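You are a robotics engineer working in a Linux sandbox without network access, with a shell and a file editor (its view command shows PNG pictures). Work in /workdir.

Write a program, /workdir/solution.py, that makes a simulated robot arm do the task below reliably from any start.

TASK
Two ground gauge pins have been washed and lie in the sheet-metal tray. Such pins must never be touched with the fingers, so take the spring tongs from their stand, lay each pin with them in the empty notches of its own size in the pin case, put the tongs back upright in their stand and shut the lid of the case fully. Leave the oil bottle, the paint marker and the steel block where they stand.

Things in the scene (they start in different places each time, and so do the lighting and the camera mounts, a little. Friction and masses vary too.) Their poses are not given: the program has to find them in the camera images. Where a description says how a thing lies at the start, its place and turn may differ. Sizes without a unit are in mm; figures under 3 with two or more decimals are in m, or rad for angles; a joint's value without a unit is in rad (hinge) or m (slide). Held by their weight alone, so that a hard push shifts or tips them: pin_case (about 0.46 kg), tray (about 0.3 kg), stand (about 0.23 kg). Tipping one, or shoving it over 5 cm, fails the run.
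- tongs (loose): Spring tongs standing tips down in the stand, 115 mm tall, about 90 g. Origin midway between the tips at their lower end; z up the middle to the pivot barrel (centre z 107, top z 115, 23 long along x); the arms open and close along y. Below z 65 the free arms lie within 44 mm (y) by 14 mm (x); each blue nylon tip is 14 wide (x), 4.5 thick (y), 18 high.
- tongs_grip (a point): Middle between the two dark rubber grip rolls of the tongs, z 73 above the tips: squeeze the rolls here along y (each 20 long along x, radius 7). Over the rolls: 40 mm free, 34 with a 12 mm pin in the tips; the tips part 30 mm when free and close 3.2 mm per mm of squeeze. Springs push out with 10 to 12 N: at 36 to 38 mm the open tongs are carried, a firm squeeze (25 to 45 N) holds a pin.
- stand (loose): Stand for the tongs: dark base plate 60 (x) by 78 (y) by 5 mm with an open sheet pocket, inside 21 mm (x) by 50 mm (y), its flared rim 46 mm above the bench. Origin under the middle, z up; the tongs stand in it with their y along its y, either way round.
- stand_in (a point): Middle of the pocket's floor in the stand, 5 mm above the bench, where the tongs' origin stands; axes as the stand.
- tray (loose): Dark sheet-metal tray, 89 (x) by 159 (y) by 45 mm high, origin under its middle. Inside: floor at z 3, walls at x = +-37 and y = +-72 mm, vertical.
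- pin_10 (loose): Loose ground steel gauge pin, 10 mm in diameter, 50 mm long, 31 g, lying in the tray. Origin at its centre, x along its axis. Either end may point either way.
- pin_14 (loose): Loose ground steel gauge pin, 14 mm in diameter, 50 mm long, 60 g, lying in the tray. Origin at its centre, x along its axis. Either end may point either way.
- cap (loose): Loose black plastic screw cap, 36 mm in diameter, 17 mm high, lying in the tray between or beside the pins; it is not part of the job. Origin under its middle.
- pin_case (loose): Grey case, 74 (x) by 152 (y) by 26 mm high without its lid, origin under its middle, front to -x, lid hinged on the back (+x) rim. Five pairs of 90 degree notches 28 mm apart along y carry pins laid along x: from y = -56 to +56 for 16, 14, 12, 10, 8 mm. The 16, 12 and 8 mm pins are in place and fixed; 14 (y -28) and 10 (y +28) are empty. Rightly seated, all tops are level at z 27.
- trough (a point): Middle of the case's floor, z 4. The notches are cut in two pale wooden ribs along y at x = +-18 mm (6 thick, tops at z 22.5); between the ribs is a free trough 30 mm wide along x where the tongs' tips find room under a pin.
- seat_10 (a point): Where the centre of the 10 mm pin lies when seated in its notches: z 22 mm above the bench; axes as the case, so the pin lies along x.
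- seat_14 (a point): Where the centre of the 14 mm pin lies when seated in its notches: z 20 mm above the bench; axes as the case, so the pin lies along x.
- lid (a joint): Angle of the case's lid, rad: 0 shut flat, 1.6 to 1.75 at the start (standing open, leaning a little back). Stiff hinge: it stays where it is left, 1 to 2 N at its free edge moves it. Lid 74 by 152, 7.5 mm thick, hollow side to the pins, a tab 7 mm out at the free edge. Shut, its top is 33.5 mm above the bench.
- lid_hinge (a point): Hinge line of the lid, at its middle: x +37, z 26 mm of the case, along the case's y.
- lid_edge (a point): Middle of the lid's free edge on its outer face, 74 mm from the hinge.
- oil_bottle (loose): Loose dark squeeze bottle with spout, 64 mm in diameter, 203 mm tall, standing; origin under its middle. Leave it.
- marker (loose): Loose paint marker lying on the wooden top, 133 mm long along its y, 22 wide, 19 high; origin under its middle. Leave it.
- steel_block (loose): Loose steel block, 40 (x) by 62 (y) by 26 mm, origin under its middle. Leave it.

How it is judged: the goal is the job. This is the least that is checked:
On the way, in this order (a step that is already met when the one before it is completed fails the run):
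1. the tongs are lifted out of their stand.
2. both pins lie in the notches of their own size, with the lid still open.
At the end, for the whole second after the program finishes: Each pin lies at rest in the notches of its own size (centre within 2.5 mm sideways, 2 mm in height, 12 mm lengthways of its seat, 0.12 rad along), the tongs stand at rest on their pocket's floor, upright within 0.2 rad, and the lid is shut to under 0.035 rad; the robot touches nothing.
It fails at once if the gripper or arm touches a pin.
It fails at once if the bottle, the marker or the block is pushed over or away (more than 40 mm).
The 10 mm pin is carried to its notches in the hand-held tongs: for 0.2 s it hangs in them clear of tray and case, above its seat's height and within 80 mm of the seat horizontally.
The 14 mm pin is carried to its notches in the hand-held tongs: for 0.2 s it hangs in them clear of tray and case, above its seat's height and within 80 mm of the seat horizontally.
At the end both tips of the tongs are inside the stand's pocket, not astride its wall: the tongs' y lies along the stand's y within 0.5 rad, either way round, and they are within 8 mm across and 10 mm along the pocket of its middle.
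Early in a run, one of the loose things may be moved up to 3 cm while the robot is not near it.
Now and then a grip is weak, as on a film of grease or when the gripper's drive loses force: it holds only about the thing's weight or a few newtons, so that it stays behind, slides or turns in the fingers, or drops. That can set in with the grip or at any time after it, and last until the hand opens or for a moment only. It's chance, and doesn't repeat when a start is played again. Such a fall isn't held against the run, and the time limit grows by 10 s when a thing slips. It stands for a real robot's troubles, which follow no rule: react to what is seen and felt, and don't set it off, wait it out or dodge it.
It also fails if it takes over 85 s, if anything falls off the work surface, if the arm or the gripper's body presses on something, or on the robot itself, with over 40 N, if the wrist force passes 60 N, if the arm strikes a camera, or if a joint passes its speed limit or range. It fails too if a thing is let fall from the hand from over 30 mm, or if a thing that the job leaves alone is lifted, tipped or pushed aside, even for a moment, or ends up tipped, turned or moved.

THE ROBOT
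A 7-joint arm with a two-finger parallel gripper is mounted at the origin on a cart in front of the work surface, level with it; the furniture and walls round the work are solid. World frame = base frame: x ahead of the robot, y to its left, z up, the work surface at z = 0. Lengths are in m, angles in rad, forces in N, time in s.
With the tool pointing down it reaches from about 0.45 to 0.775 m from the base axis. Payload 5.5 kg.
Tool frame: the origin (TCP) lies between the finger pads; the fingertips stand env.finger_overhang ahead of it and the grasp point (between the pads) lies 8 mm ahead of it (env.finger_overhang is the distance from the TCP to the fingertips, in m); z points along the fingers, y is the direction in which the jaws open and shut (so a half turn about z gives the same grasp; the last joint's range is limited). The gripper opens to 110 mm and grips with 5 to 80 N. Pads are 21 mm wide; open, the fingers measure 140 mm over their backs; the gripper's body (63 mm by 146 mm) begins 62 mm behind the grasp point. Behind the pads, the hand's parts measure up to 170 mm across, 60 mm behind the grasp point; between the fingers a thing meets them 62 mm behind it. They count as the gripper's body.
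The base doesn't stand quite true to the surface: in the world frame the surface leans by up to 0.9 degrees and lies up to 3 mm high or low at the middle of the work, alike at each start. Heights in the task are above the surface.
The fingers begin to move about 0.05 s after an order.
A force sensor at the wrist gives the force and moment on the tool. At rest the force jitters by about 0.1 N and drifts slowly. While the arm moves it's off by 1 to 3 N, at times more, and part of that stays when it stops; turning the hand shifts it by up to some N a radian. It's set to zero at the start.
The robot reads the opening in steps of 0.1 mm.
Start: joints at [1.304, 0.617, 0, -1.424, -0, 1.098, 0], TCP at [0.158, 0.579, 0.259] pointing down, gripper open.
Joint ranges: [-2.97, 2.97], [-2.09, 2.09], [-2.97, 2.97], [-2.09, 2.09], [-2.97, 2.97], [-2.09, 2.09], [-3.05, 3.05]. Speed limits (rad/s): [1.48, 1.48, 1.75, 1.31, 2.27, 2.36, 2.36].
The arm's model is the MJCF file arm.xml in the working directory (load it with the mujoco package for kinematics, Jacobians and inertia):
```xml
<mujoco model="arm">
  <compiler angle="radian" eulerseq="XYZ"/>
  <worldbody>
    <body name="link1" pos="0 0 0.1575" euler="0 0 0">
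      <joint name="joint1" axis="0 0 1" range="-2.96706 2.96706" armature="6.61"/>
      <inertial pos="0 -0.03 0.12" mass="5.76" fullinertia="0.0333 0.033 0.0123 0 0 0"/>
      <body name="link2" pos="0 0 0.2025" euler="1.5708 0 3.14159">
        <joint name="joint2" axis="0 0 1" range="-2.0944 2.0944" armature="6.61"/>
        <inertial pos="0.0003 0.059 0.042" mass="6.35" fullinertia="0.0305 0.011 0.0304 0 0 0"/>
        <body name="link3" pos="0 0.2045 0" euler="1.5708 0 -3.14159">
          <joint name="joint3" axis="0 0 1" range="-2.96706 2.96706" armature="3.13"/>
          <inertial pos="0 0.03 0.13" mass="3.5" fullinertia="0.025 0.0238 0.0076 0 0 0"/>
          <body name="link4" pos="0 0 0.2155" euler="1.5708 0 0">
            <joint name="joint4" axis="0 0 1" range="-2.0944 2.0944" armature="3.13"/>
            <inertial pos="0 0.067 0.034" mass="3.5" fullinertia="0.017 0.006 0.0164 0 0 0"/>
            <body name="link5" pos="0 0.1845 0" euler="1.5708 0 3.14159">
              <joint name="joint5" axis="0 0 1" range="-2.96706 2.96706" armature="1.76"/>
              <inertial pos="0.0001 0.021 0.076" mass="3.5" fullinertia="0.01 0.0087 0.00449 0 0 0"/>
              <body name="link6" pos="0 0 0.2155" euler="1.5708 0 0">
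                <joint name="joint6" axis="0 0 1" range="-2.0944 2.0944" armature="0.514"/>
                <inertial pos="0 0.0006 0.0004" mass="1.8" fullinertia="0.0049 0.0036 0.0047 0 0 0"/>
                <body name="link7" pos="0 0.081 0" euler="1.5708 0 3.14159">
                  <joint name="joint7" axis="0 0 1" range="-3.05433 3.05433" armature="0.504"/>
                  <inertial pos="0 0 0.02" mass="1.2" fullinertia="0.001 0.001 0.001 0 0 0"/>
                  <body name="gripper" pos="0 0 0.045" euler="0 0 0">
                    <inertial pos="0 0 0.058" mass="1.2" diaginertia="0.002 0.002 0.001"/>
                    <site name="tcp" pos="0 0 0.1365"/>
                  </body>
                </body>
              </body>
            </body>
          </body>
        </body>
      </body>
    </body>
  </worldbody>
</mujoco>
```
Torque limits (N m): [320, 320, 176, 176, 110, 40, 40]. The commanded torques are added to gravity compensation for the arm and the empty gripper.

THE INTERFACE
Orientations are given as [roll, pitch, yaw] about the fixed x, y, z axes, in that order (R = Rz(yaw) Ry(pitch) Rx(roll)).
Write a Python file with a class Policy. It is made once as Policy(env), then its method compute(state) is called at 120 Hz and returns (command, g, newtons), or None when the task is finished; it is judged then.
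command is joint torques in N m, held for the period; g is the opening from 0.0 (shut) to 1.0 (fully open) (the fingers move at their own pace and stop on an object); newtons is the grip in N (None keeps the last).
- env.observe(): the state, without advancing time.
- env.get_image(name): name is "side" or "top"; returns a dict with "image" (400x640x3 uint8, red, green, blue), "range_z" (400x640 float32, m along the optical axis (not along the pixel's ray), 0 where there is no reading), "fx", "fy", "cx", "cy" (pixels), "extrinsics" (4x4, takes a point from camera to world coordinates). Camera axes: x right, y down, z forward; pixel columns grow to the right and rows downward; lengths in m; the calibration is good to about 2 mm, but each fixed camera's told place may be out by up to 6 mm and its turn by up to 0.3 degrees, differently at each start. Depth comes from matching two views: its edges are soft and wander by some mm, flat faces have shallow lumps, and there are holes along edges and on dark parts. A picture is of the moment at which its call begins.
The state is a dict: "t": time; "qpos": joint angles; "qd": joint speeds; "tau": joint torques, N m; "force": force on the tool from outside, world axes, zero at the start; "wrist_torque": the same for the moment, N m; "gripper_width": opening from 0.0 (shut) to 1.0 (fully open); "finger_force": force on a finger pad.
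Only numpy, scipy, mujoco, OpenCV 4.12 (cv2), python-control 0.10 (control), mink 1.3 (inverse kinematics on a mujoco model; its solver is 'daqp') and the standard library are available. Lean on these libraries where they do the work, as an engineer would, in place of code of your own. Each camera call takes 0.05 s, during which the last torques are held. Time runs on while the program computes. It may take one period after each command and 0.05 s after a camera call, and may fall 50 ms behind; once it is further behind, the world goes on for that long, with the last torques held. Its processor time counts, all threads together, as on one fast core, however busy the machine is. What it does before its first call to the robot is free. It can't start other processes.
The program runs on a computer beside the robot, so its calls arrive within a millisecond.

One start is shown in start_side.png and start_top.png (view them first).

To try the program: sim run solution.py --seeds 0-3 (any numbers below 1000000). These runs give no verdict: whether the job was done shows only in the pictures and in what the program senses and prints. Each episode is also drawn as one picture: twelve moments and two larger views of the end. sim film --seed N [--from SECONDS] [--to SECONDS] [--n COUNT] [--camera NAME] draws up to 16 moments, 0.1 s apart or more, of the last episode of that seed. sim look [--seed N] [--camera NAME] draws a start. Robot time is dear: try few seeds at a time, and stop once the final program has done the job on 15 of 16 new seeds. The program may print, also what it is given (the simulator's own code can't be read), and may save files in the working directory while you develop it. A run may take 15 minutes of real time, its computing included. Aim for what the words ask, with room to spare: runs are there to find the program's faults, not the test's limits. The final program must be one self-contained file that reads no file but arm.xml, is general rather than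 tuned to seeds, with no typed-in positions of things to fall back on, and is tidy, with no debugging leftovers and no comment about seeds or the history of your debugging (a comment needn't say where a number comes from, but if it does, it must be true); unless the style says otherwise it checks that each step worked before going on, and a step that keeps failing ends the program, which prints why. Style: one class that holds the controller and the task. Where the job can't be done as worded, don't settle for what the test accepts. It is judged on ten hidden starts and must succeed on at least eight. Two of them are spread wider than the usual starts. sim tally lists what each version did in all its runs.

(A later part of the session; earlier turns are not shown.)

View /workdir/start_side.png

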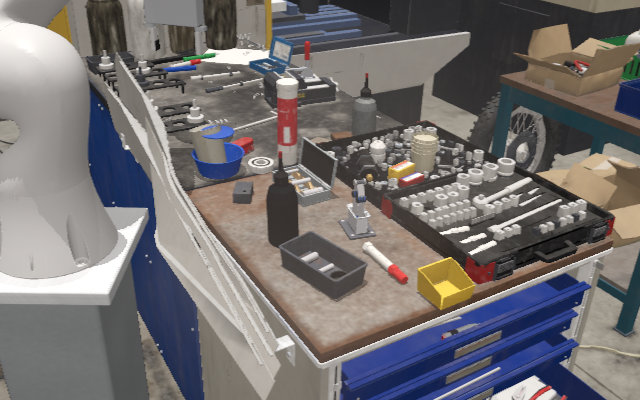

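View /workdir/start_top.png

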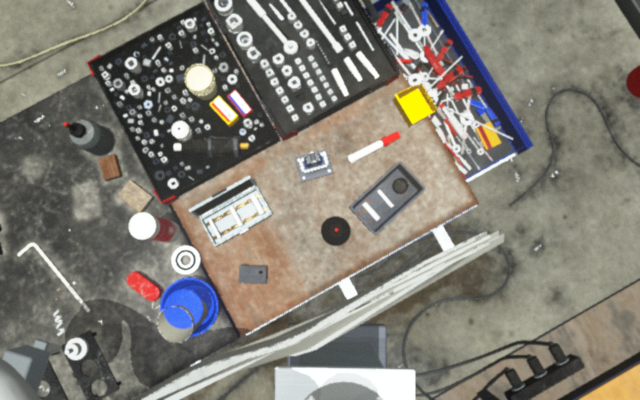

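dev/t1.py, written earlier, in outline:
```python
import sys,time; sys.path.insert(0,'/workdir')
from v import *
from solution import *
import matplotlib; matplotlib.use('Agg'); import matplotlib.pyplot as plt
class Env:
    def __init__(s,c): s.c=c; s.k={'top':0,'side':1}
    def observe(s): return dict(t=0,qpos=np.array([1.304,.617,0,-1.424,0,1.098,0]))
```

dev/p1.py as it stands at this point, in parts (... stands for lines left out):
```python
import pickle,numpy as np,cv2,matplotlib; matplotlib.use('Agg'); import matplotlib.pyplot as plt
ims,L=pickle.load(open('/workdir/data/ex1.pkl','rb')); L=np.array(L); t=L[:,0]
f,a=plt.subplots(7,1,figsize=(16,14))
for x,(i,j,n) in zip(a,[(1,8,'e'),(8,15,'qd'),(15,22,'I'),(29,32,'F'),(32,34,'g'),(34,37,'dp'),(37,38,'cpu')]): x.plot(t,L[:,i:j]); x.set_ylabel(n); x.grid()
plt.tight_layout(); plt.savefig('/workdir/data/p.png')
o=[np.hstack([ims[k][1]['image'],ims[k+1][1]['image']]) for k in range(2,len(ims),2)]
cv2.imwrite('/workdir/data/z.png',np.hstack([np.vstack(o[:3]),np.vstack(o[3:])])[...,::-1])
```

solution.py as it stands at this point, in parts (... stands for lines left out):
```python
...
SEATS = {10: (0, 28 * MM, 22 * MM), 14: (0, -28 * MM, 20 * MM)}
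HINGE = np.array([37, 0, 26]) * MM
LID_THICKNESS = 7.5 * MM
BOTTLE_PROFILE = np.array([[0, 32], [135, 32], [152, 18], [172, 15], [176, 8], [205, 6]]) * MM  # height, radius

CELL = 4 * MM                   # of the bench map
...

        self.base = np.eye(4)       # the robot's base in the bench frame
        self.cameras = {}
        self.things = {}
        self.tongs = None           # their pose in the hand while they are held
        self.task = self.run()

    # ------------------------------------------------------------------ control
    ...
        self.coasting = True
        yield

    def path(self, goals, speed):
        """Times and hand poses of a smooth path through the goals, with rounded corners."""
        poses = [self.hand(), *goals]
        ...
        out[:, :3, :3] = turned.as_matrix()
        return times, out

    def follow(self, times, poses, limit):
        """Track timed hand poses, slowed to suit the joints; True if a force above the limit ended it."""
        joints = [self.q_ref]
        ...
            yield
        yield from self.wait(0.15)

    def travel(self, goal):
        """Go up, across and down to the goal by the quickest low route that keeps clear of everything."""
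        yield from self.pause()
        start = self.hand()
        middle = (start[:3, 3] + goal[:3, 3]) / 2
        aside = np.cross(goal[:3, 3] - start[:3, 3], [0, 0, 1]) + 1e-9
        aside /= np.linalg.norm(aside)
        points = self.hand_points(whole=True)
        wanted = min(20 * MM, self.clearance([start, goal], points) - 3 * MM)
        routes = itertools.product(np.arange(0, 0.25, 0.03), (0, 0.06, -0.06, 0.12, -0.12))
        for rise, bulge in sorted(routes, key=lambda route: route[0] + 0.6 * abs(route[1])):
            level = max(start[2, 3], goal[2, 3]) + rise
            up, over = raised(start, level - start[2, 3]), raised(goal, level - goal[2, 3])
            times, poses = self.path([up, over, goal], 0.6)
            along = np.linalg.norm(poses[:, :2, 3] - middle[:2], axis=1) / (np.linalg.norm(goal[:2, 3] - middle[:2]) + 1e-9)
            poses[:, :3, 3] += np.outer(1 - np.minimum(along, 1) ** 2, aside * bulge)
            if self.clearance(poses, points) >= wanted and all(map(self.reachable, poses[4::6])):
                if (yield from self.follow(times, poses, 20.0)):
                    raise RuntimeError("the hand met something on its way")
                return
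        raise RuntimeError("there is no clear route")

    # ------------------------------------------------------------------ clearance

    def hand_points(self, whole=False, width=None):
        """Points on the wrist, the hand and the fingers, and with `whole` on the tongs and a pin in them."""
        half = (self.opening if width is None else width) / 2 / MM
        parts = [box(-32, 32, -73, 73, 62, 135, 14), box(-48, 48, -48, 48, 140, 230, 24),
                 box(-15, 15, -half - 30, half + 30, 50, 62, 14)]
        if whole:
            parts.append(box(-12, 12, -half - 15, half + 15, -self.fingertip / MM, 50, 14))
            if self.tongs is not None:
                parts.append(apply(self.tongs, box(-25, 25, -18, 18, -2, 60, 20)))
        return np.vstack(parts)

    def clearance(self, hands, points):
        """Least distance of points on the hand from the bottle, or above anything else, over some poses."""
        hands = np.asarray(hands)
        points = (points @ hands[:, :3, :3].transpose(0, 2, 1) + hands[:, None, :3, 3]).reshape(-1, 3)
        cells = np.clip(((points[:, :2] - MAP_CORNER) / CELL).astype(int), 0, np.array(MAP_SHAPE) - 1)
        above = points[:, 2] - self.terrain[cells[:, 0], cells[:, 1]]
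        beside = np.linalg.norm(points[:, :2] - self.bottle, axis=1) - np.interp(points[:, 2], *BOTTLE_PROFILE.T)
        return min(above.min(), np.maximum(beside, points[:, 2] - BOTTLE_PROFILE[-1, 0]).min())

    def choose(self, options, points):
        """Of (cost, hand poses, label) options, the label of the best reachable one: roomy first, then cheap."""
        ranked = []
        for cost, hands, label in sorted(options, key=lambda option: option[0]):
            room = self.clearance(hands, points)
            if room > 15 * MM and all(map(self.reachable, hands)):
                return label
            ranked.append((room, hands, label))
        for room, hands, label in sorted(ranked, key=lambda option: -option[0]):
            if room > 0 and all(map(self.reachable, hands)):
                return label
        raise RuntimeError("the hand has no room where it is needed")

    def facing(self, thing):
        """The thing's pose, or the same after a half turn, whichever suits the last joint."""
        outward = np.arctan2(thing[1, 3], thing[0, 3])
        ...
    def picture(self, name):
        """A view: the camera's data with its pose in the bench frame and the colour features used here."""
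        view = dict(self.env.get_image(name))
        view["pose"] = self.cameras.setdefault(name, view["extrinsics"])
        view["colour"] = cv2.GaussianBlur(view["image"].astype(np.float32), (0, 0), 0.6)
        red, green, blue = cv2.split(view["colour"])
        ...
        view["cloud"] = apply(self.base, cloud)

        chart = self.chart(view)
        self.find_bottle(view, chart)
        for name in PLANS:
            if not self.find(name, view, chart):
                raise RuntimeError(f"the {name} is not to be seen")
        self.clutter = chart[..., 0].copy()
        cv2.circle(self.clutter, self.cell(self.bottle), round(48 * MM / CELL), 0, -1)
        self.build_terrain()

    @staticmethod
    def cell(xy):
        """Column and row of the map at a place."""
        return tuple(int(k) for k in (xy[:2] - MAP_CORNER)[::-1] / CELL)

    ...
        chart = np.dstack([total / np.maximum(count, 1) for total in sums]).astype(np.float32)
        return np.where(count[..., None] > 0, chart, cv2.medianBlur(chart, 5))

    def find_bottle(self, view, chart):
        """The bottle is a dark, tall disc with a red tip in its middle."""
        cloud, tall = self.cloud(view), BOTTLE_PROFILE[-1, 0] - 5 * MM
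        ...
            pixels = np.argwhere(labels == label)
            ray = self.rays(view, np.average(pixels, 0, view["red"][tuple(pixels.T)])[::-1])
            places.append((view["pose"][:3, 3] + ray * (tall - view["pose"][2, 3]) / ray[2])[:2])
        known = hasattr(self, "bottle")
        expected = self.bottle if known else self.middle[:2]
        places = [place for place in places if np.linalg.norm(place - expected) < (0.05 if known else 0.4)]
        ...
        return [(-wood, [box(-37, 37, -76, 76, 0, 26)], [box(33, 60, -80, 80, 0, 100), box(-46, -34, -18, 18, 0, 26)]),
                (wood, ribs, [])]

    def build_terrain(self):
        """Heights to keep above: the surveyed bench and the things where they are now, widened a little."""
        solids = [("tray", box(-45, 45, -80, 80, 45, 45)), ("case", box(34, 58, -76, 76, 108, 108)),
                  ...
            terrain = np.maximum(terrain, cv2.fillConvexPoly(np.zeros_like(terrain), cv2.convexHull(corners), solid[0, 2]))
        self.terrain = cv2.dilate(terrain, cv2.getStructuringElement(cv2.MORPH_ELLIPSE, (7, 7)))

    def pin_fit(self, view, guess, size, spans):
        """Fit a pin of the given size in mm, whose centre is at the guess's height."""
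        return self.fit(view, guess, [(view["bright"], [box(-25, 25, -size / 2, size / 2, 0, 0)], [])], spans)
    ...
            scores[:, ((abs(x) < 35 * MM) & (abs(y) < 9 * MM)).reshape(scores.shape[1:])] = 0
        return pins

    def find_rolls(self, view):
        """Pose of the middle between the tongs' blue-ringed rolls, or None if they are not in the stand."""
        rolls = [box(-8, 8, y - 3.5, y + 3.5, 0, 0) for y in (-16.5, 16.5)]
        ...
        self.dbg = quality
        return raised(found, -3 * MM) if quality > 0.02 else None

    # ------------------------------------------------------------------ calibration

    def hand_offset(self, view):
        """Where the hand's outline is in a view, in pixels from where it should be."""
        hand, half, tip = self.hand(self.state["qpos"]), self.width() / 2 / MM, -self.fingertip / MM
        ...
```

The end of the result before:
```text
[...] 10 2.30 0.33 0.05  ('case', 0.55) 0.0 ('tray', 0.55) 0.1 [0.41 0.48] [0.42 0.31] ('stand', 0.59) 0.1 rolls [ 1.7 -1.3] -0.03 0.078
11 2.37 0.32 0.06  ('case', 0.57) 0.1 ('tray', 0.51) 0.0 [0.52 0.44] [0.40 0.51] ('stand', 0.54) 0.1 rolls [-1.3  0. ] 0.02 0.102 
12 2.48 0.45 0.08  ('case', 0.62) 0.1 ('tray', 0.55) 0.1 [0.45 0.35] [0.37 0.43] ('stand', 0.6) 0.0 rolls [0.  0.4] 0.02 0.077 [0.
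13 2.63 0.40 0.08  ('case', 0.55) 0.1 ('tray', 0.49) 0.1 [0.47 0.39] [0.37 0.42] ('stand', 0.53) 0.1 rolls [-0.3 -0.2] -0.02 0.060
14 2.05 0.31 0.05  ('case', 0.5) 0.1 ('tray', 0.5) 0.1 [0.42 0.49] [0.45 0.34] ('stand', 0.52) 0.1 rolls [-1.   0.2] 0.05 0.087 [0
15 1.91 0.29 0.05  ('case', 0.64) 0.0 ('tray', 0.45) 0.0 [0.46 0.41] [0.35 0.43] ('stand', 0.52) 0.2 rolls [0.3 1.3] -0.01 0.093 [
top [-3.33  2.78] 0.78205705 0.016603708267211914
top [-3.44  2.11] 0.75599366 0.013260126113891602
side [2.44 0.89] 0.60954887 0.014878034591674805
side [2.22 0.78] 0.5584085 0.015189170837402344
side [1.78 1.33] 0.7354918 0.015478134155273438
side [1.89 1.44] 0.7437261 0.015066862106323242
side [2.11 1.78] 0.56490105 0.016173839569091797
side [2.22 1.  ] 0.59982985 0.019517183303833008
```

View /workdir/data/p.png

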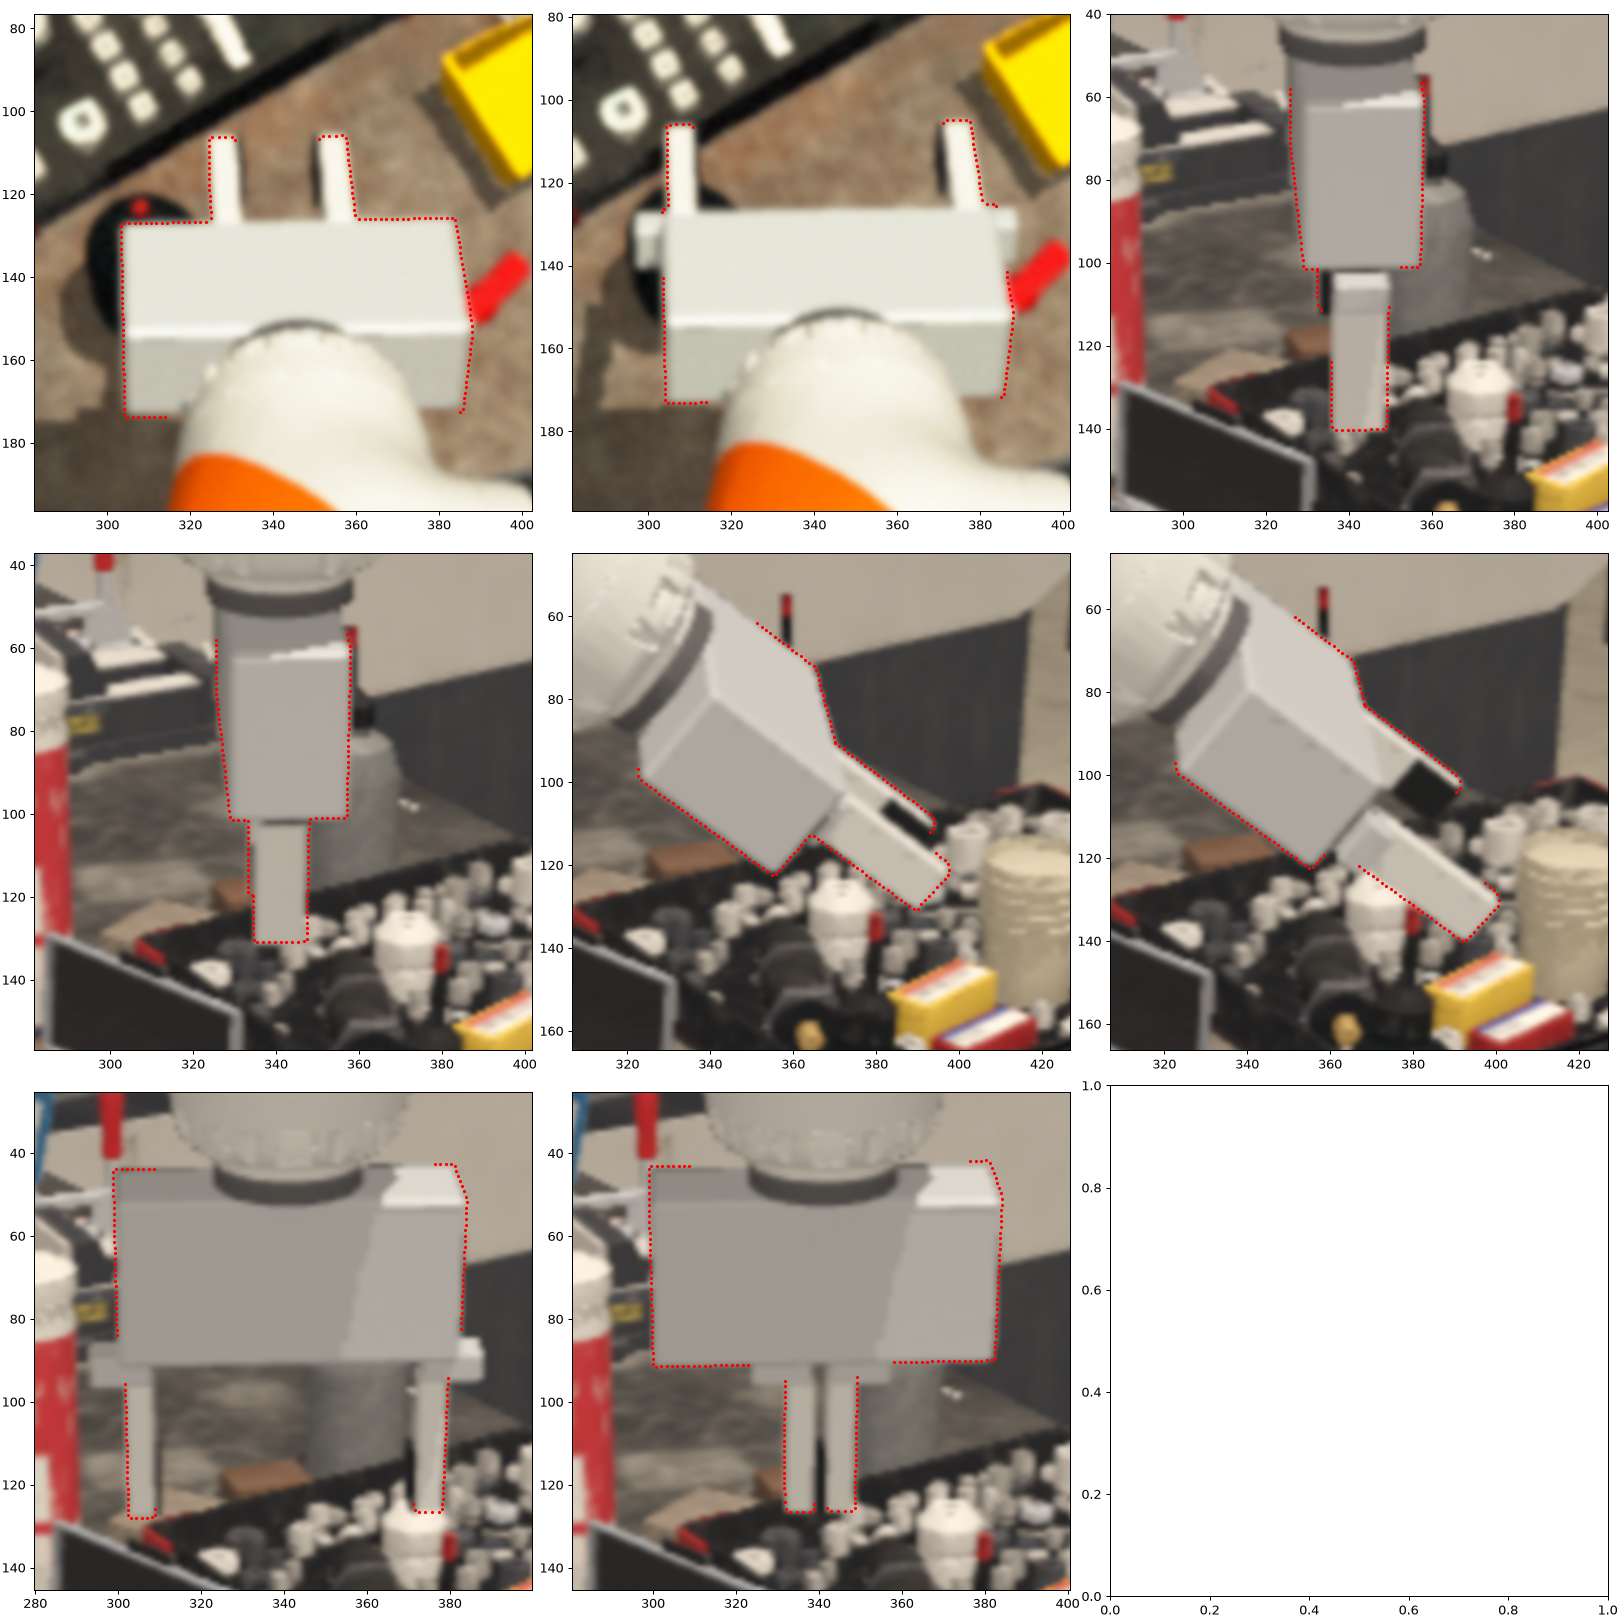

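```bash
cd /workdir; cat > dev/t3.py <<'E'
from t1 import *
from scipy.optimize import minimize
C=load(); f,A=plt.subplots(1,4,figsize=(16,12))
for k,c in enumerate(C[:16]):
    p=Policy(Env(c)); p.survey(); v=p.picture('top'); p.terrain*=0
    P=p.hand_points(width=.036); o=[]
    o.append(p.clearance([p.things['stand']@pose((0,0,.075))],p.hand_points(width=.06)))
    for z in SEATS: o.append(p.clearance([raised(p.things['case']@pose(SEATS[z]),.065)],P))
    for ft in p.find_pins(v,raised(p.things['tray'],.003),.03,.068,2): o.append(p.clearance([raised(ft[10][0],.066)],P))
    print(k,np.round(np.array(o)*1000), np.linalg.norm(p.things['case'][:2,3]).round(3))
    if k<4:
        s=p.picture('side'); X,Z=np.meshgrid(np.arange(-50,50,.5),np.arange(220,-20,-.5))
        A[k].imshow(p.sample(s['image'],p.project(s,np.dstack([X/1000+p.bottle[0],X*0+p.bottle[1],Z/1000]))),extent=(-50,50,-20,220)); A[k].plot(BOTTLE_PROFILE[:,1]*1000,BOTTLE_PROFILE[:,0]*1000,'g',-BOTTLE_PROFILE[:,1]*1000,BOTTLE_PROFILE[:,0]*1000,'g')
plt.tight_layout(pad=.2); plt.savefig('/workdir/data/p.png',dpi=80)
ims,L=pickle.load(open('/workdir/data/ex1.pkl','rb'))
p=Policy(Env(C[0])); V=[]
for k in (6,8,3,5,7,9,11,13):
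    n,i,st=ims[k]; p.env.get_image=lambda n:i; V.append((p.picture(n),st,n))
def sc(x):
    tot=0
    for view,st,n in V:
        hand=p.hand(st['qpos']); half=st['gripper_width']*55
        solids=[box(-x[0],x[0],-x[1],x[1],x[2],x[3])]+[box(-x[4],x[4],s*(half+3),s*(half+x[5]),-13,x[2]) for s in(1,-1)]
        cover = [box(-55, 55, -55, 55, 134, 300), box(-14, 14, -half - 30, half + 30, 52, 62),box(-10.5, 10.5, -half - 2, half + 2, -9, 52)]
        P,N=p.outline(view,*([apply(hand,s) for s in g] for g in (solids,cover)))
        tot+=np.linalg.norm(p.contrast(view['colour'],p.project(view,P)+(x[6:8] if n=='top' else x[8:10]),N),axis=-1).mean()
    return -tot
r=minimize(sc,[24,73,62,134,11.5,15,-3.4,2.4,2.1,1.2],method='Powell',bounds=[(22,26),(71,75),(60,64),(130,136),(10,13),(13,17),(-4,-3),(1.5,3.2),(1.5,2.8),(.5,2)],options=dict(xtol=.05,maxiter=4)); print(r.x.round(2),r.fun)
E
python dev/t3.py
```

View /workdir/data/p.png

```text
0 [100. 137. 135. 124. 124.] 0.521
1 [47. 94. 37. 13. 46.] 0.473
2 [96. 67. 44. 24. 73.] 0.509
3 [ -5. 137. 135. 124. 114.] 0.433
4 [ 26. 137. 113.  71.  93.] 0.472
5 [97. 65. 19. 83. 35.] 0.503
6 [ 11.  59.  59. 124. 124.] 0.42
7 [ 41. 137. 115. 124. 124.] 0.516
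8 [125.  46. -10. 124. 124.] 0.426
9 [47. 99. 42. 41. 93.] 0.431
10 [ 68. 137.  88.  90.  43.] 0.491
11 [ 44. 131.  78.  33. -15.] 0.474
12 [ 39. 132.  98. 124. 124.] 0.462
13 [125. 137. 135.  49.   9.] 0.447
14 [ 32. 137.  85. 124. 117.] 0.505
15 [ 65.  72.  20. 124. 113.] 0.488
Traceback (most recent call last):
  File "/workdir/dev/t3.py", line 28, in <module>
    r=minimize(sc,[24,73,62,134,11.5,15,-3.4,2.4,2.1,1.2],method='Powell',bounds=[(22,26),(71,75),(60,64),(130,136),(10,13),(13,17),(-4,-3),(1.5,3.2),(1.5,2.8),(.5,2)],options=dict(xtol=.05,maxiter=4)); print(r.x.round(2),r.fun)
  File "/workdir/dev/t3.py", line 26, in sc
    tot+=np.linalg.norm(p.contrast(view['colour'],p.project(view,P)+(x[6:8] if n=='top' else x[8:10]),N),axis=-1).mean()
                        ~~~~~~~~~~^^^^^^^^^^^^^^^^^^^^^^^^^^^^^^^^^^^^^^^^^^^^^^^^^^^^^^^^^^^^^^^^^^^^^^
  File "/workdir/solution.py", line 383, in contrast
    return self.sample(image, pixels - 0.9 * normals) - self.sample(image, pixels + 0.9 * normals)
           ~~~~~~~~~~~^^^^^^^^^^^^^^^^^^^^^^^^^^^^^^^
  File "/workdir/solution.py", line 360, in sample
    return cv2.remap(image, np.atleast_2d(pixels).astype(np.float32), None, cv2.INTER_LINEAR,
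           ~~~~~~~~~^^^^^^^^^^^^^^^^^^^^^^^^^^^^^^^^^^^^^^^^^^^^^^^^^^^^^^^^^^^^^^^^^^^^^^^^^
cv2.error: OpenCV(4.12.0) /io/opencv/modules/imgproc/src/imgwarp.cpp:1821: error: (-215:Assertion failed) ((map1.type() == CV_32FC2 || map1.type() == CV_16SC2) && map2.empty()) || (map1.type() == CV_32FC1 && map2.type() == CV_32FC1) in function 'remap'
```

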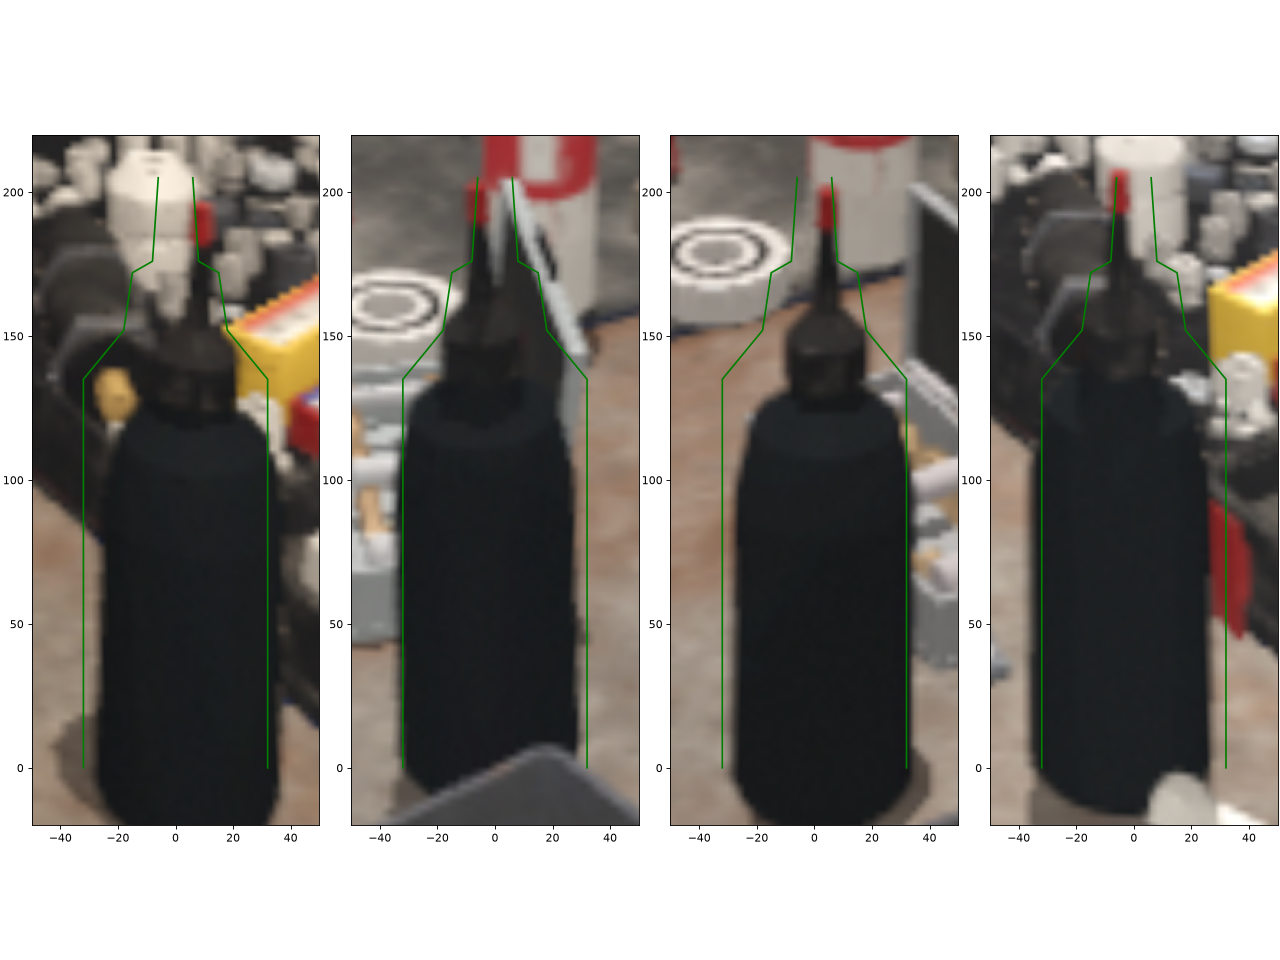

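```bash
cd /workdir; python - <<'E'
s=open('solution.py').read()
def rep(a,b,n=1):
    global s
    assert s.count(a)>=1,a
    s=s.replace(a,b)
def between(a,b,new):
    global s
    i=s.index(a); j=s.index(b,i) if b else len(s); s=s[:i]+new+s[j:]
rep('[[0, 32], [135, 32], [152, 18], [172, 15], [176, 8], [205, 6]]','[[0, 32], [125, 32], [140, 18], [158, 16], [170, 9], [205, 5]]')
rep('''np.atleast_2d(pixels).astype(np.float32), None''','''np.array(pixels, np.float32, ndmin=3), None''')
rep('''        self.things = {}
''','''        self.things = {}
        self.bottle = None
''')
rep('known = hasattr(self, "bottle")','known = self.bottle is not None')
between('    def travel(self','    def facing(','''    def travel(self, goal):
        """Go up, across and down to the goal by the quickest low route that keeps clear of everything."""
        yield from self.pause()
        start, points = self.hand(), self.hand_points()
        ends = np.array([start, goal])
        end_room = self.clearance(ends, points) - 3 * MM
        across = (goal - start)[:3, 3] * [1, 1, 0] + 1e-9
        routes = itertools.product(np.arange(0, 0.25, 0.025), (0, 0.05, -0.05, 0.1, -0.1, 0.15, -0.15))
        for rise, bulge in sorted(routes, key=lambda route: route[0] + 0.6 * abs(route[1])):
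            level = ends[:, 2, 3].max() + rise
            times, poses = self.path([raised(start, level - start[2, 3]), raised(goal, level - goal[2, 3]), goal],
                                     0.6, bulge)
            away = np.linalg.norm(poses[:, None, :2, 3] - ends[:, :2, 3], axis=-1)
            wanted = np.minimum((end_room + 0.2 * away).min(1), 20 * MM)
            if (self.clearance(poses, points) >= wanted).all() and all(map(self.reachable, poses[4::6])):
                if (yield from self.follow(times, poses, 20.0)):
                    raise RuntimeError("the hand met something on its way")
                return
        raise RuntimeError("there is no clear route")

    # ------------------------------------------------------------------ clearance

    def hand_points(self, width=None, fingers=True, tongs=True):
        """Points on the wrist and the hand, its fingers, and the held tongs with room for a pin."""
        half = (width or self.width()) / 2 / MM
        parts = [box(-32, 32, -73, 73, 62, 135, 12), box(-48, 48, -48, 48, 140, 230, 24),
                 box(-15, 15, -half - 30, half + 30, 50, 62, 12)]
        if fingers:
            parts.append(box(-12, 12, -half - 15, half + 15, -self.fingertip / MM, 50, 14))
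        if tongs and self.tongs is not None:
            parts += [apply(self.tongs, part) for part in (box(-25, 25, -8, 8, 0, 14, 16), box(-7, 7, -19, 19, 0, 60, 16))]
        return np.vstack(parts)

    def clearance(self, hands, points):
        """For each hand pose, the least distance of its points from the bottle or above anything else."""
        hands = np.asarray(hands)
        points = points @ hands[:, :3, :3].transpose(0, 2, 1) + hands[:, None, :3, 3]
        cells = np.clip(((points[..., :2] - MAP_CORNER) / CELL).astype(int), 0, np.array(MAP_SHAPE) - 1)
        height = points[..., 2]
        beside = np.linalg.norm(points[..., :2] - self.bottle, axis=-1) - np.interp(height, *BOTTLE_PROFILE.T)
        return np.minimum(height - self.terrain[cells[..., 0], cells[..., 1]],
                          np.maximum(beside, height - BOTTLE_PROFILE[-1, 0])).min(1)

    def choose(self, options, points):
        """Of (cost, hand poses) options, the poses of the reachable one with the least cost and lack of room."""
        rated = [(cost, self.clearance(hands, points).min(), hands) for cost, hands in options]
        for _, room, hands in sorted(rated, key=lambda o: o[0] + max(0, 14 * MM - o[1]) / (25 * MM)):
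            if room > 0 and all(map(self.reachable, hands)):
                self.dbg = (round(_, 2), round(room * 1000))
                return hands
        raise RuntimeError("the hand has no room where it is needed")

''')
rep('''        across = (goal - start)[:3, 3] * [1, 1, 0] + 1e-9
''','')
between('    def path(self','    def follow(','''    def path(self, goals, speed, bulge=0.0):
        """Times and hand poses of a smooth path through the goals; long level legs bow out by the bulge."""
        poses = [self.hand(), *goals]
        legs, start, end = [], 0.0, 0.0
        for a, b in zip(poses, poses[1:]):
            shift, turn = b[:3, 3] - a[:3, 3], Rotation.from_matrix(b[:3, :3] @ a[:3, :3].T).as_rotvec()
            bow = np.cross(shift, [0, 0, bulge]) / max(np.linalg.norm(shift[:2]), 0.1)
            length, angle = np.linalg.norm(shift) + 1.5 * np.linalg.norm(bow), np.linalg.norm(turn)
            duration = max(0.1, 1.9 * length / speed, 1.9 * length ** 0.5, 1.1 * angle, 0.9 * angle ** 0.5)
            start = end - 0.4 * min(end - start, duration)
            end = start + duration
            legs.append((start, duration, shift, bow, turn))
        times = np.linspace(0, end, 6 + int(end / 0.07))
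        out, turned = np.tile(poses[0], (len(times), 1, 1)), Rotation.from_matrix(poses[0][:3, :3])
        for start, duration, shift, bow, turn in legs:
            share = ease((times - start) / duration)[:, None]
            out[:, :3, 3] += share * shift + 4 * share * (1 - share) * bow
            turned = Rotation.from_rotvec(share * turn) * turned
        out[:, :3, :3] = turned.as_matrix()
        return times, out

''')
rep('''        self.clutter = chart[..., 0].copy()
        cv2.circle(self.clutter, self.cell(self.bottle), round(48 * MM / CELL), 0, -1)
        self.build_terrain()
''','''        self.clutter = chart[..., 0].copy()
        for name, plan in PLANS.items():
            self.paint(self.clutter, self.things[name], box(*plan[0][:4], 0, 0) * [1.35, 1.1, 1])
        cv2.circle(self.clutter, self.cell(self.bottle), round(48 * MM / CELL), 0, -1)
        cv2.circle(self.clutter, self.cell(self.hand()[:3, 3]), round(0.1 / CELL), 0, -1)
        self.build_terrain()
''')
between('    def build_terrain','    def pin_fit','''    def paint(self, heights, thing, slab):
        """Set the map's heights under a level slab of a thing to that of the slab."""
        corners = np.array([self.cell(point) for point in apply(thing, slab)], np.int32)
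        return cv2.fillConvexPoly(heights, cv2.convexHull(corners), slab[0, 2])

    def build_terrain(self):
        """Heights to keep above: the surveyed clutter and the things where they are now, widened a little."""
        slabs = [("tray", box(-45, 45, -80, 80, 45, 45)), ("case", box(-37, 37, -76, 76, 28, 28)),
                 ("case", box(39, 58, -76, 76, 108, 108)), ("stand", box(-16, 16, -30, 30, 46, 46))]
        if self.tongs is None:
            slabs.append(("stand", box(-12, 12, -20, 20, 120, 120)))
        layers = [self.paint(np.zeros_like(self.clutter), self.things[name], slab) for name, slab in slabs]
        self.terrain = cv2.dilate(np.max([self.clutter, *layers], 0), cv2.getStructuringElement(cv2.MORPH_ELLIPSE, (5, 5)))

    def hidden(self, name, q):
        """Whether the arm at joint angles q hides any of a thing from the top camera."""
        hand = self.hand(q)
        joints = apply(self.base, self.data.xpos[[2, 4, 6]])
        chain = [*joints, *apply(hand, [[0, 0, 0.1], [0, 0, 0], [0, 0, 0 if self.tongs is None else -ROLL_HEIGHT]])]
        balls = np.vstack([np.linspace([*a, ra], [*b, rb], 8) for (a, ra), (b, rb) in
                           itertools.pairwise(zip(chain, (0.1, 0.1, 0.1, 0.08, 0.04, 0.025)))])
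        eye = self.cameras["top"][:3, 3]
        rays = apply(self.things[name], box(*PLANS[name][0][:4], 0, 0, 30)) - eye
        rays /= np.linalg.norm(rays, axis=1, keepdims=True)
        return (np.linalg.norm(np.cross((balls[:, :3] - eye)[:, None], rays), axis=-1) < balls[:, 3:]).any()

    def look(self, needed=None):
        """Update whatever the top camera sees, having swung the arm aside if it hides the needed thing."""
        if needed and self.hidden(needed, self.q_ref):
            yield from self.step_aside(needed)
        for _ in range(TRIES):
            yield from self.pause()
            view = self.picture("top")
            chart = self.chart(view)
            self.find_bottle(view)
            seen = [name for name in PLANS if not self.hidden(name, self.q_ref) and self.find(name, view, chart)]
            self.build_terrain()
            if needed is None or needed in seen:
                return view
        raise RuntimeError(f"the {needed} is not to be seen")

    def step_aside(self, name):
        yield from self.pause()
        points = self.hand_points()
        places = itertools.product(np.arange(-0.9, 0.9, 0.06), np.arange(0, 0.2, 0.03))
        for swing, rise in sorted(places, key=lambda place: abs(place[0]) + 3 * place[1]):
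            hand = raised(pose(yaw=swing) @ self.hand(), rise)
            if self.hidden(name, self.q_ref + swing * np.eye(7)[0]) or self.clearance([hand], points)[0] < 22 * MM:
                continue
            q = self.solve(hand, self.q_ref)
            if q is not None and not self.hidden(name, q):
                return (yield from self.travel(hand))
        raise RuntimeError(f"the arm cannot get out of the view of the {name}")

''')
rep('def find_bottle(self, view, chart)','def find_bottle(self, view)')
rep('self.find_bottle(view, chart)','self.find_bottle(view)')
between('    def find_rolls','    # ------------------------------------------------------------------ calibration','')
between('    def hand_offset',None,'''    def sight_hand(self, view):
        """The middle of the hand's outline in the robot's base frame and as measured in the camera's frame."""
        hand, half, tip = self.hand(self.state["qpos"]), self.width() / 2 / MM, -self.fingertip / MM
        solids = [box(-24, 24, -72.5, 72.5, 62.5, 133)]
        solids += [box(-11.5, 11.5, side * (half + 3), side * (half + 15), tip, 62) for side in (1, -1)]
        cover = [box(-55, 55, -55, 55, 133, 300), box(-14, 14, -half - 30, half + 30, 52, 62),
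                 box(-10.5, 10.5, -half - 2, half + 2, tip + 4, 52)]
        points, normals = self.outline(view, *([apply(hand, s) for s in group] for group in (solids, cover)))
        pixels = self.project(view, points)

        def score(shifts):
            steps = self.contrast(view["colour"], pixels + shifts[:, None], normals)
            return np.tanh(np.linalg.norm(steps, axis=-1) / 200).mean(1)

        shift, quality = maximise(score, (10, 10), levels=3, count=21)
        camera = np.linalg.inv(view["pose"])
        faces = [box(x, x, -60, 60, 74, 122, 5) for x in (-24, 24)] + [box(-14, 14, y, y, 74, 122, 3) for y in (-73, 73)]
        face = max(faces, key=lambda f: (f[:, :2].mean(0) / np.linalg.norm(f[:, :2].mean(0))) @ (camera @ hand)[2, :2] * -1)
        depths = self.sample(view["range_z"], self.project(view, apply(hand, face)) + shift)[0]
        farther = np.median(depths - apply(camera @ hand, face)[:, 2])
        middle = points.mean(0)
        seen = self.rays(view, self.project(view, middle) + shift) @ view["pose"][:3, :3] * (apply(camera, middle)[2] + farther)
        self.dbg = (shift.round(2), round(float(quality), 2), round(farther * 1000, 1))
        return (apply(np.linalg.inv(self.base), middle), seen) if quality > 0.25 and abs(farther) < 0.02 else None

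    @staticmethod
    def corrected(told, sightings):
        """A camera's most likely pose on the robot's base, given its told pose and sightings of the hand."""
        def moved(p):
            return told @ pose(p[:3], *p[3:])

        def residuals(p):
            errors = [(apply(np.linalg.inv(moved(p)), place) - seen) for place, seen in sightings]
            across = [error[:2] - seen[:2] / seen[2] * error[2] for error, (_, seen) in zip(errors, sightings)]
            return np.r_[np.ravel(across) / (0.5 * MM), np.array(errors)[:, 2] / (2.5 * MM), p[:3] / (3.5 * MM), p[3:] / 0.003]

        return moved(least_squares(residuals, np.zeros(6), x_scale=MM).x)

    def calibrate(self):
        """Show the tilted hand to both cameras at either end of the work, and tie them to the robot."""
        self.opening = 40 * MM
        sightings, told = {"top": [], "side": []}, {}
        bearings = [np.arctan2(*self.things[name][1::-1, 3]) for name in ("case", "tray")]
        for bearing in (*bearings, np.mean(bearings)):
            yield from self.travel(pose(yaw=bearing) @ pose((0.63, 0, 0.255), pitch=-0.65))
            for name, found in sightings.items():
                yield from self.pause()
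                view = self.picture(name)
                told[name], sighting = view["extrinsics"], self.sight_hand(view)
                self.report(f"{name} {self.dbg}")
                if sighting:
                    found.append(sighting)
            if len(sightings["top"]) >= 2 and sightings["side"]:
                break
        else:
            raise RuntimeError("the cameras do not find the hand")
        self.base = self.cameras["top"] @ np.linalg.inv(self.corrected(told["top"], sightings["top"]))
        self.cameras["side"] = self.base @ self.corrected(told["side"], sightings["side"])
        self.report(f"base {(apply(self.base, [.55, 0, 0]) - [.55, 0, 0]).round(4)} {self.base[2, :2].round(4)}")

    # ------------------------------------------------------------------ the tongs

    def set_gap(self, gap, seconds=0.3):
        """Hold the tongs with the given gap between their tips, making up for the give of the jaws."""
        wanted = roll_width(gap)
        yield from self.jaws(wanted - self.give, seconds)
        self.report(f"gap {wanted * 1000:.1f} got {self.width() * 1000:.1f} F {self.state['finger_force']:.1f}")

    def take_tongs(self):
        self.opening, self.give = 56 * MM, 0.0
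        yield from self.look("stand")
        stand = self.facing(self.things["stand"])
        standing = raised(stand, POCKET_FLOOR)
        options = []
        for pitch in (0, 0.15, -0.15, 0.3, -0.3, 0.45, -0.45):
            hand = standing @ pose((0, 0, ROLL_HEIGHT), pitch=pitch) @ pose((0, 0, -ROLL_DEPTH))
            options.append((abs(pitch), [hand, raised(hand, 70 * MM)]))
        hand, over = self.choose(options, self.hand_points(self.opening, fingers=False))
        self.report(f"stand {self.dbg}")
        yield from self.travel(over)
        if (yield from self.move(hand, speed=0.2, limit=7.0)):
            raise RuntimeError("blocked")
        yield from self.jaws(42 * MM, 0.1)
        yield from self.set_gap(CARRY_GAP, 0.4)
        self.tongs = np.linalg.inv(hand) @ standing
        self.build_terrain()
        yield from self.move(over, speed=0.15)
        yield from self.check_tongs()

    def check_tongs(self):
        yield from self.pause()
        self.picture("side")

    def return_tongs(self):
        yield from self.set_gap(CARRY_GAP, 0.1)
        yield from self.look("stand")
        hand = self.upright(raised(self.facing(self.things["stand"]), POCKET_FLOOR))
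        yield from self.travel(raised(hand, 62 * MM))
        yield from self.check_tongs()
        touched = yield from self.move(raised(hand, 6 * MM), speed=0.1, limit=5.0)
        touched = touched or (yield from self.feel(raised(hand, -6 * MM), 2.5))
        self.report(f"stand touch {touched} {(self.hand() - hand)[2, 3] * 1000:.1f}")
        yield from self.jaws(43 * MM, 0.4)
        yield from self.jaws(56 * MM, 0.1)
        self.tongs = None
        self.build_terrain()
        yield from self.move(raised(hand, 70 * MM), speed=0.3)

    # ------------------------------------------------------------------ the pins

    def pick(self, pin, size):
        """Take a pin with the tongs; returns its pose in the hand."""
        radius, gap = size / 2 * MM, (size + 8) * MM
        pin, options = self.facing(pin), []
        tips = box(-7, 7, -gap / 2 / MM - 4.5, gap / 2 / MM + 4.5, 0, 0)
        for roll, pitch in itertools.product((0, 0.07, -0.07, 0.14, -0.14, 0.2, -0.2), (0, 0.12, -0.12, 0.24, -0.24)):
            tongs = pin @ pose(roll=roll, pitch=pitch)
            sink = (apply(tongs, tips)[:, 2].min() - pin[2, 3] + radius) / tongs[2, 2]
            hand = self.upright(tongs @ pose((0, 0, -sink)))
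            if sink + 7 * MM * abs(pitch) > 2 * MM:
                options.append((1.5 * abs(roll) + abs(pitch), [hand, raised(hand, 25 * MM), raised(hand, 62 * MM)]))
        hand, _, over = self.choose(options, self.hand_points(tongs=False))
        self.report(f"pick {size} {self.dbg}")
        yield from self.set_gap(gap, 0.1)
        yield from self.travel(over)
        yield from self.check_tongs()
        touched = yield from self.move(raised(hand, 6 * MM), speed=0.15, limit=5.0)
        touched = touched or (yield from self.feel(raised(hand, -6 * MM), 2.5))
        error = (self.hand() - hand)[2, 3]
        self.report(f"floor touch {touched} {error * 1000:.1f}")
        yield from self.move(raised(self.hand(), 0.7 * MM))
        yield from self.jaws(roll_width(2 * radius) - 1 * MM, 0.35)
        yield from self.jaws(25 * MM, 0.15)
        self.report(f"held {self.width() * 1000:.1f} F {self.state['finger_force']:.1f}")
        held = np.linalg.inv(self.hand()) @ raised(pin, error)
        yield from self.move(over, speed=0.3)
        return held

    def place(self, held, size):
        yield from self.look("case")
        seat = self.facing(self.things["case"] @ pose(SEATS[size]))
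        options = []
        for roll in np.arange(-0.45, 0.46, 0.05):
            hand = seat @ pose(roll=roll) @ np.linalg.inv(held)
            lean = abs((np.linalg.inv(seat) @ hand @ self.tongs)[1, 2])
            if lean < 0.28:
                options.append((lean, [hand, raised(hand, 45 * MM)]))
        hand, over = self.choose(options, self.hand_points(tongs=False))
        self.report(f"place {size} {self.dbg}")
        yield from self.travel(over)
        yield from self.check_tongs()
        touched = yield from self.move(raised(hand, 6 * MM), speed=0.15, limit=5.0)
        touched = touched or (yield from self.feel(raised(hand, -5 * MM), 2.0))
        self.report(f"seat touch {touched} {(self.hand() - hand)[2, 3] * 1000:.1f}")
        yield from self.move(raised(self.hand(), 0.4 * MM))
        yield from self.set_gap((size + 8) * MM, 0.4)
        yield from self.move(self.hand() @ self.tongs @ pose((0, 0, 20 * MM)) @ np.linalg.inv(self.tongs), over, speed=0.3)

    # ------------------------------------------------------------------ the lid

    def lid_sweep(self, along, attitude):
        """Hand poses that push the lid shut with the closed fingertips, sliding towards the hinge as they go."""
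        tips = apply(attitude, box(-11.5, 11.5, -15, 15, *[-self.fingertip / MM] * 2))
        hands = []
        for angle in np.linspace(1.9, 0.12, 13):
            outward, normal = np.array([-np.cos(angle), 0, np.sin(angle)]), np.array([np.sin(angle), 0, np.cos(angle)])
            radius = np.interp(angle, (0, 0.8, 1.6), (48 * MM, 52 * MM, 66 * MM))
            middle = tips.mean(0)
            standoff = LID_THICKNESS - ((tips - middle) @ normal).min()
            place = HINGE + [0, along, 0] + radius * outward + standoff * normal - middle
            hands.append(self.things["case"] @ pose(place) @ attitude)
        return hands

    def shut_lid(self):
        self.opening = 0.0
        yield from self.look("case")
        options = []
        for along, yaw, roll in itertools.product((0, 0.025, -0.025, 0.05, -0.05), (0, 0.8, -0.8, 1.57, -1.57), (0, 0.3, -0.3)):
            hands = self.lid_sweep(along, pose(yaw=yaw, roll=roll))
            options.append((4 * abs(along) + 0.1 * abs(yaw) + 0.6 * abs(roll), [raised(hands[0], 40 * MM), *hands]))
        self.lid_open = False
        self.build_terrain()
        over, *hands = self.choose(options, self.hand_points(1e-9, fingers=False))
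        self.lid_open = True
        self.build_terrain()
        self.report(f"lid {self.dbg}")
        yield from self.travel(over)
        yield from self.move(hands[0], speed=0.2, limit=6.0)
        times = np.linspace(0, 2.4, 36)
        places = CubicSpline(np.linspace(0, 1, len(hands)), hands)((1 - np.cos(np.pi * times / times[-1])) / 2)
        yield from self.follow(times, places, 15.0)
        touched = yield from self.feel(raised(self.hand(), -14 * MM), 8.0)
        tips = apply(self.hand(), box(-11.5, 11.5, -15, 15, *[-self.fingertip / MM] * 2))
        self.report(f"lid touch {touched} {tips[:, 2].min() * 1000:.1f}")
        yield from self.move(raised(self.hand(), 0.08))
        yield from self.look("case")

    def run(self):
        self.lid_open = True
        self.survey()
        yield from self.calibrate()
        yield from self.take_tongs()
        for size in (14, 10):
            view = yield from self.look("tray")
            pins = self.find_pins(view, raised(self.things["tray"], TRAY_FLOOR), 30 * MM, 68 * MM, 2 if size == 14 else 1)
            fits = max(pins, key=lambda fits: fits[size][1] - fits[24 - size][1])
            held = yield from self.pick(fits[size][0], size)
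            yield from self.place(held, size)
        yield from self.look("case")
        yield from self.return_tongs()
        yield from self.shut_lid()
        self.report("done")
''')
rep('''                 ("case", box(39, 58, -76, 76, 108, 108)), ("stand", box(-16, 16, -30, 30, 46, 46))]
''','''                 ("stand", box(-16, 16, -30, 30, 46, 46))]
        if self.lid_open:
            slabs.append(("case", box(39, 58, -76, 76, 108, 108)))
''')
rep('''        view["pose"] = self.cameras.setdefault(name, view["extrinsics"])''','''        view["pose"] = self.cameras.setdefault(name, self.base @ view["extrinsics"])''')
open('solution.py','w').write(s)
E
cat > dev/tail.py <<'E'


import pickle, time, os, traceback
_P = Policy
class Policy(_P):
    def __init__(s, env):
        s.L=[]; s.IM=[]; s.EV=[]
        super().__init__(env)
    def picture(s, name):
        v=super().picture(name)
        s.IM.append(dict(name=name,raw={k:v[k] for k in('image','range_z','fx','fy','cx','cy','extrinsics')},pose=v['pose'],st=s.state,base=s.base,tongs=s.tongs,things=dict(s.things),bottle=s.bottle))
        if len(s.IM)==1: s.tag='%.5f'%v['extrinsics'][0,3]
        return v
    def report(s,t):
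        s.EV.append((s.state['t'],t)); super().report(t)
    def dump(s):
        pickle.dump(dict(L=np.array(s.L),IM=s.IM,EV=s.EV),open('/workdir/data/run_%s.pkl'%s.tag,'wb'))
    def compute(s, st):
        try: r=super().compute(st)
        except Exception:
            traceback.print_exc(); r=None
        if r is None:
            s.dump(); print('tag',s.tag); return None
        s.L.append(np.r_[st['t'],st['force'],st['wrist_torque'],st['gripper_width']*110,s.opening*1000,st['finger_force'],s.hand(st['qpos'])[:3,3],st['qpos'],r[0],s.q_ref])
        return r
E
cat > dev/run.sh <<'E'
cd /workdir; cat solution.py dev/tail.py > dev/logged.py; sim run dev/logged.py --seeds $1
E
sed -i 's/N),axis=-1).mean()/N),axis=-1).mean()/; s/enumerate(C\[:16\])/enumerate(C[:0])/' dev/t3.py; python dev/t3.py; time sh dev/run.sh 1
```

```text
[ 23.91  72.47  63.33 133.58  10.86  14.97  -3.44   2.23   2.22   1.63] -797.36804
seed 1: ran (41.61 s, 2.47 s of it while the program computed)
  peaks (forces smoothed over 0.04 s; joint_speed as a share of its limit): {'wrist_N': 18.68, 'joint_speed': 0.75}
  printed:
      3.2 s  top (array([-3.33,  2.22]), 0.51, np.float64(-2.8))
      3.3 s  side (array([1.33, 0.89]), 0.27, np.float64(0.9))
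      4.8 s  top (array([-2.67,  2.67]), 0.31, np.float64(4.2))
      4.8 s  side (array([2.11, 1.67]), 0.45, np.float64(0.6))
      4.8 s  base [-0.0052  0.0065  0.0007] [-0.0021  0.0079]
      4.9 s  stand (0, 5)
      8.0 s  gap 36.9 got 37.2 F 11.0
      9.7 s  pick 14 (0.0, 15)
     10.1 s  gap 37.5 got 37.7 F 10.8
     12.5 s  floor touch True -0.5
     13.4 s  held 33.2 F 40.0
     13.9 s  place 14 (np.float64(0.0), 38)
     16.6 s  seat touch True -0.7
     17.2 s  gap 37.5 got 37.7 F 10.8
     17.7 s  pick 10 (0.0, 15)
     18.1 s  gap 36.3 got 36.5 F 11.2
     20.9 s  floor touch True -0.6
     21.8 s  held 31.9 F 40.0
     22.3 s  place 10 (np.float64(0.0), 42)
     25.3 s  seat touch True -0.7
     25.9 s  gap 36.3 got 36.4 F 11.2
     27.9 s  gap 36.9 got 37.1 F 11.0
     30.8 s  stand touch True -0.4
     33.1 s  lid (0.0, 68)
     38.1 s  lid touch True 34.9
     40.1 s  giving up: the case is not to be seen
    tag 0.41332
seed 1 drawn, picture: /workdir/pics/film_19_1.png
1 run

real	3m14.635s
user	0m0.093s
sys	0m0.012s
```

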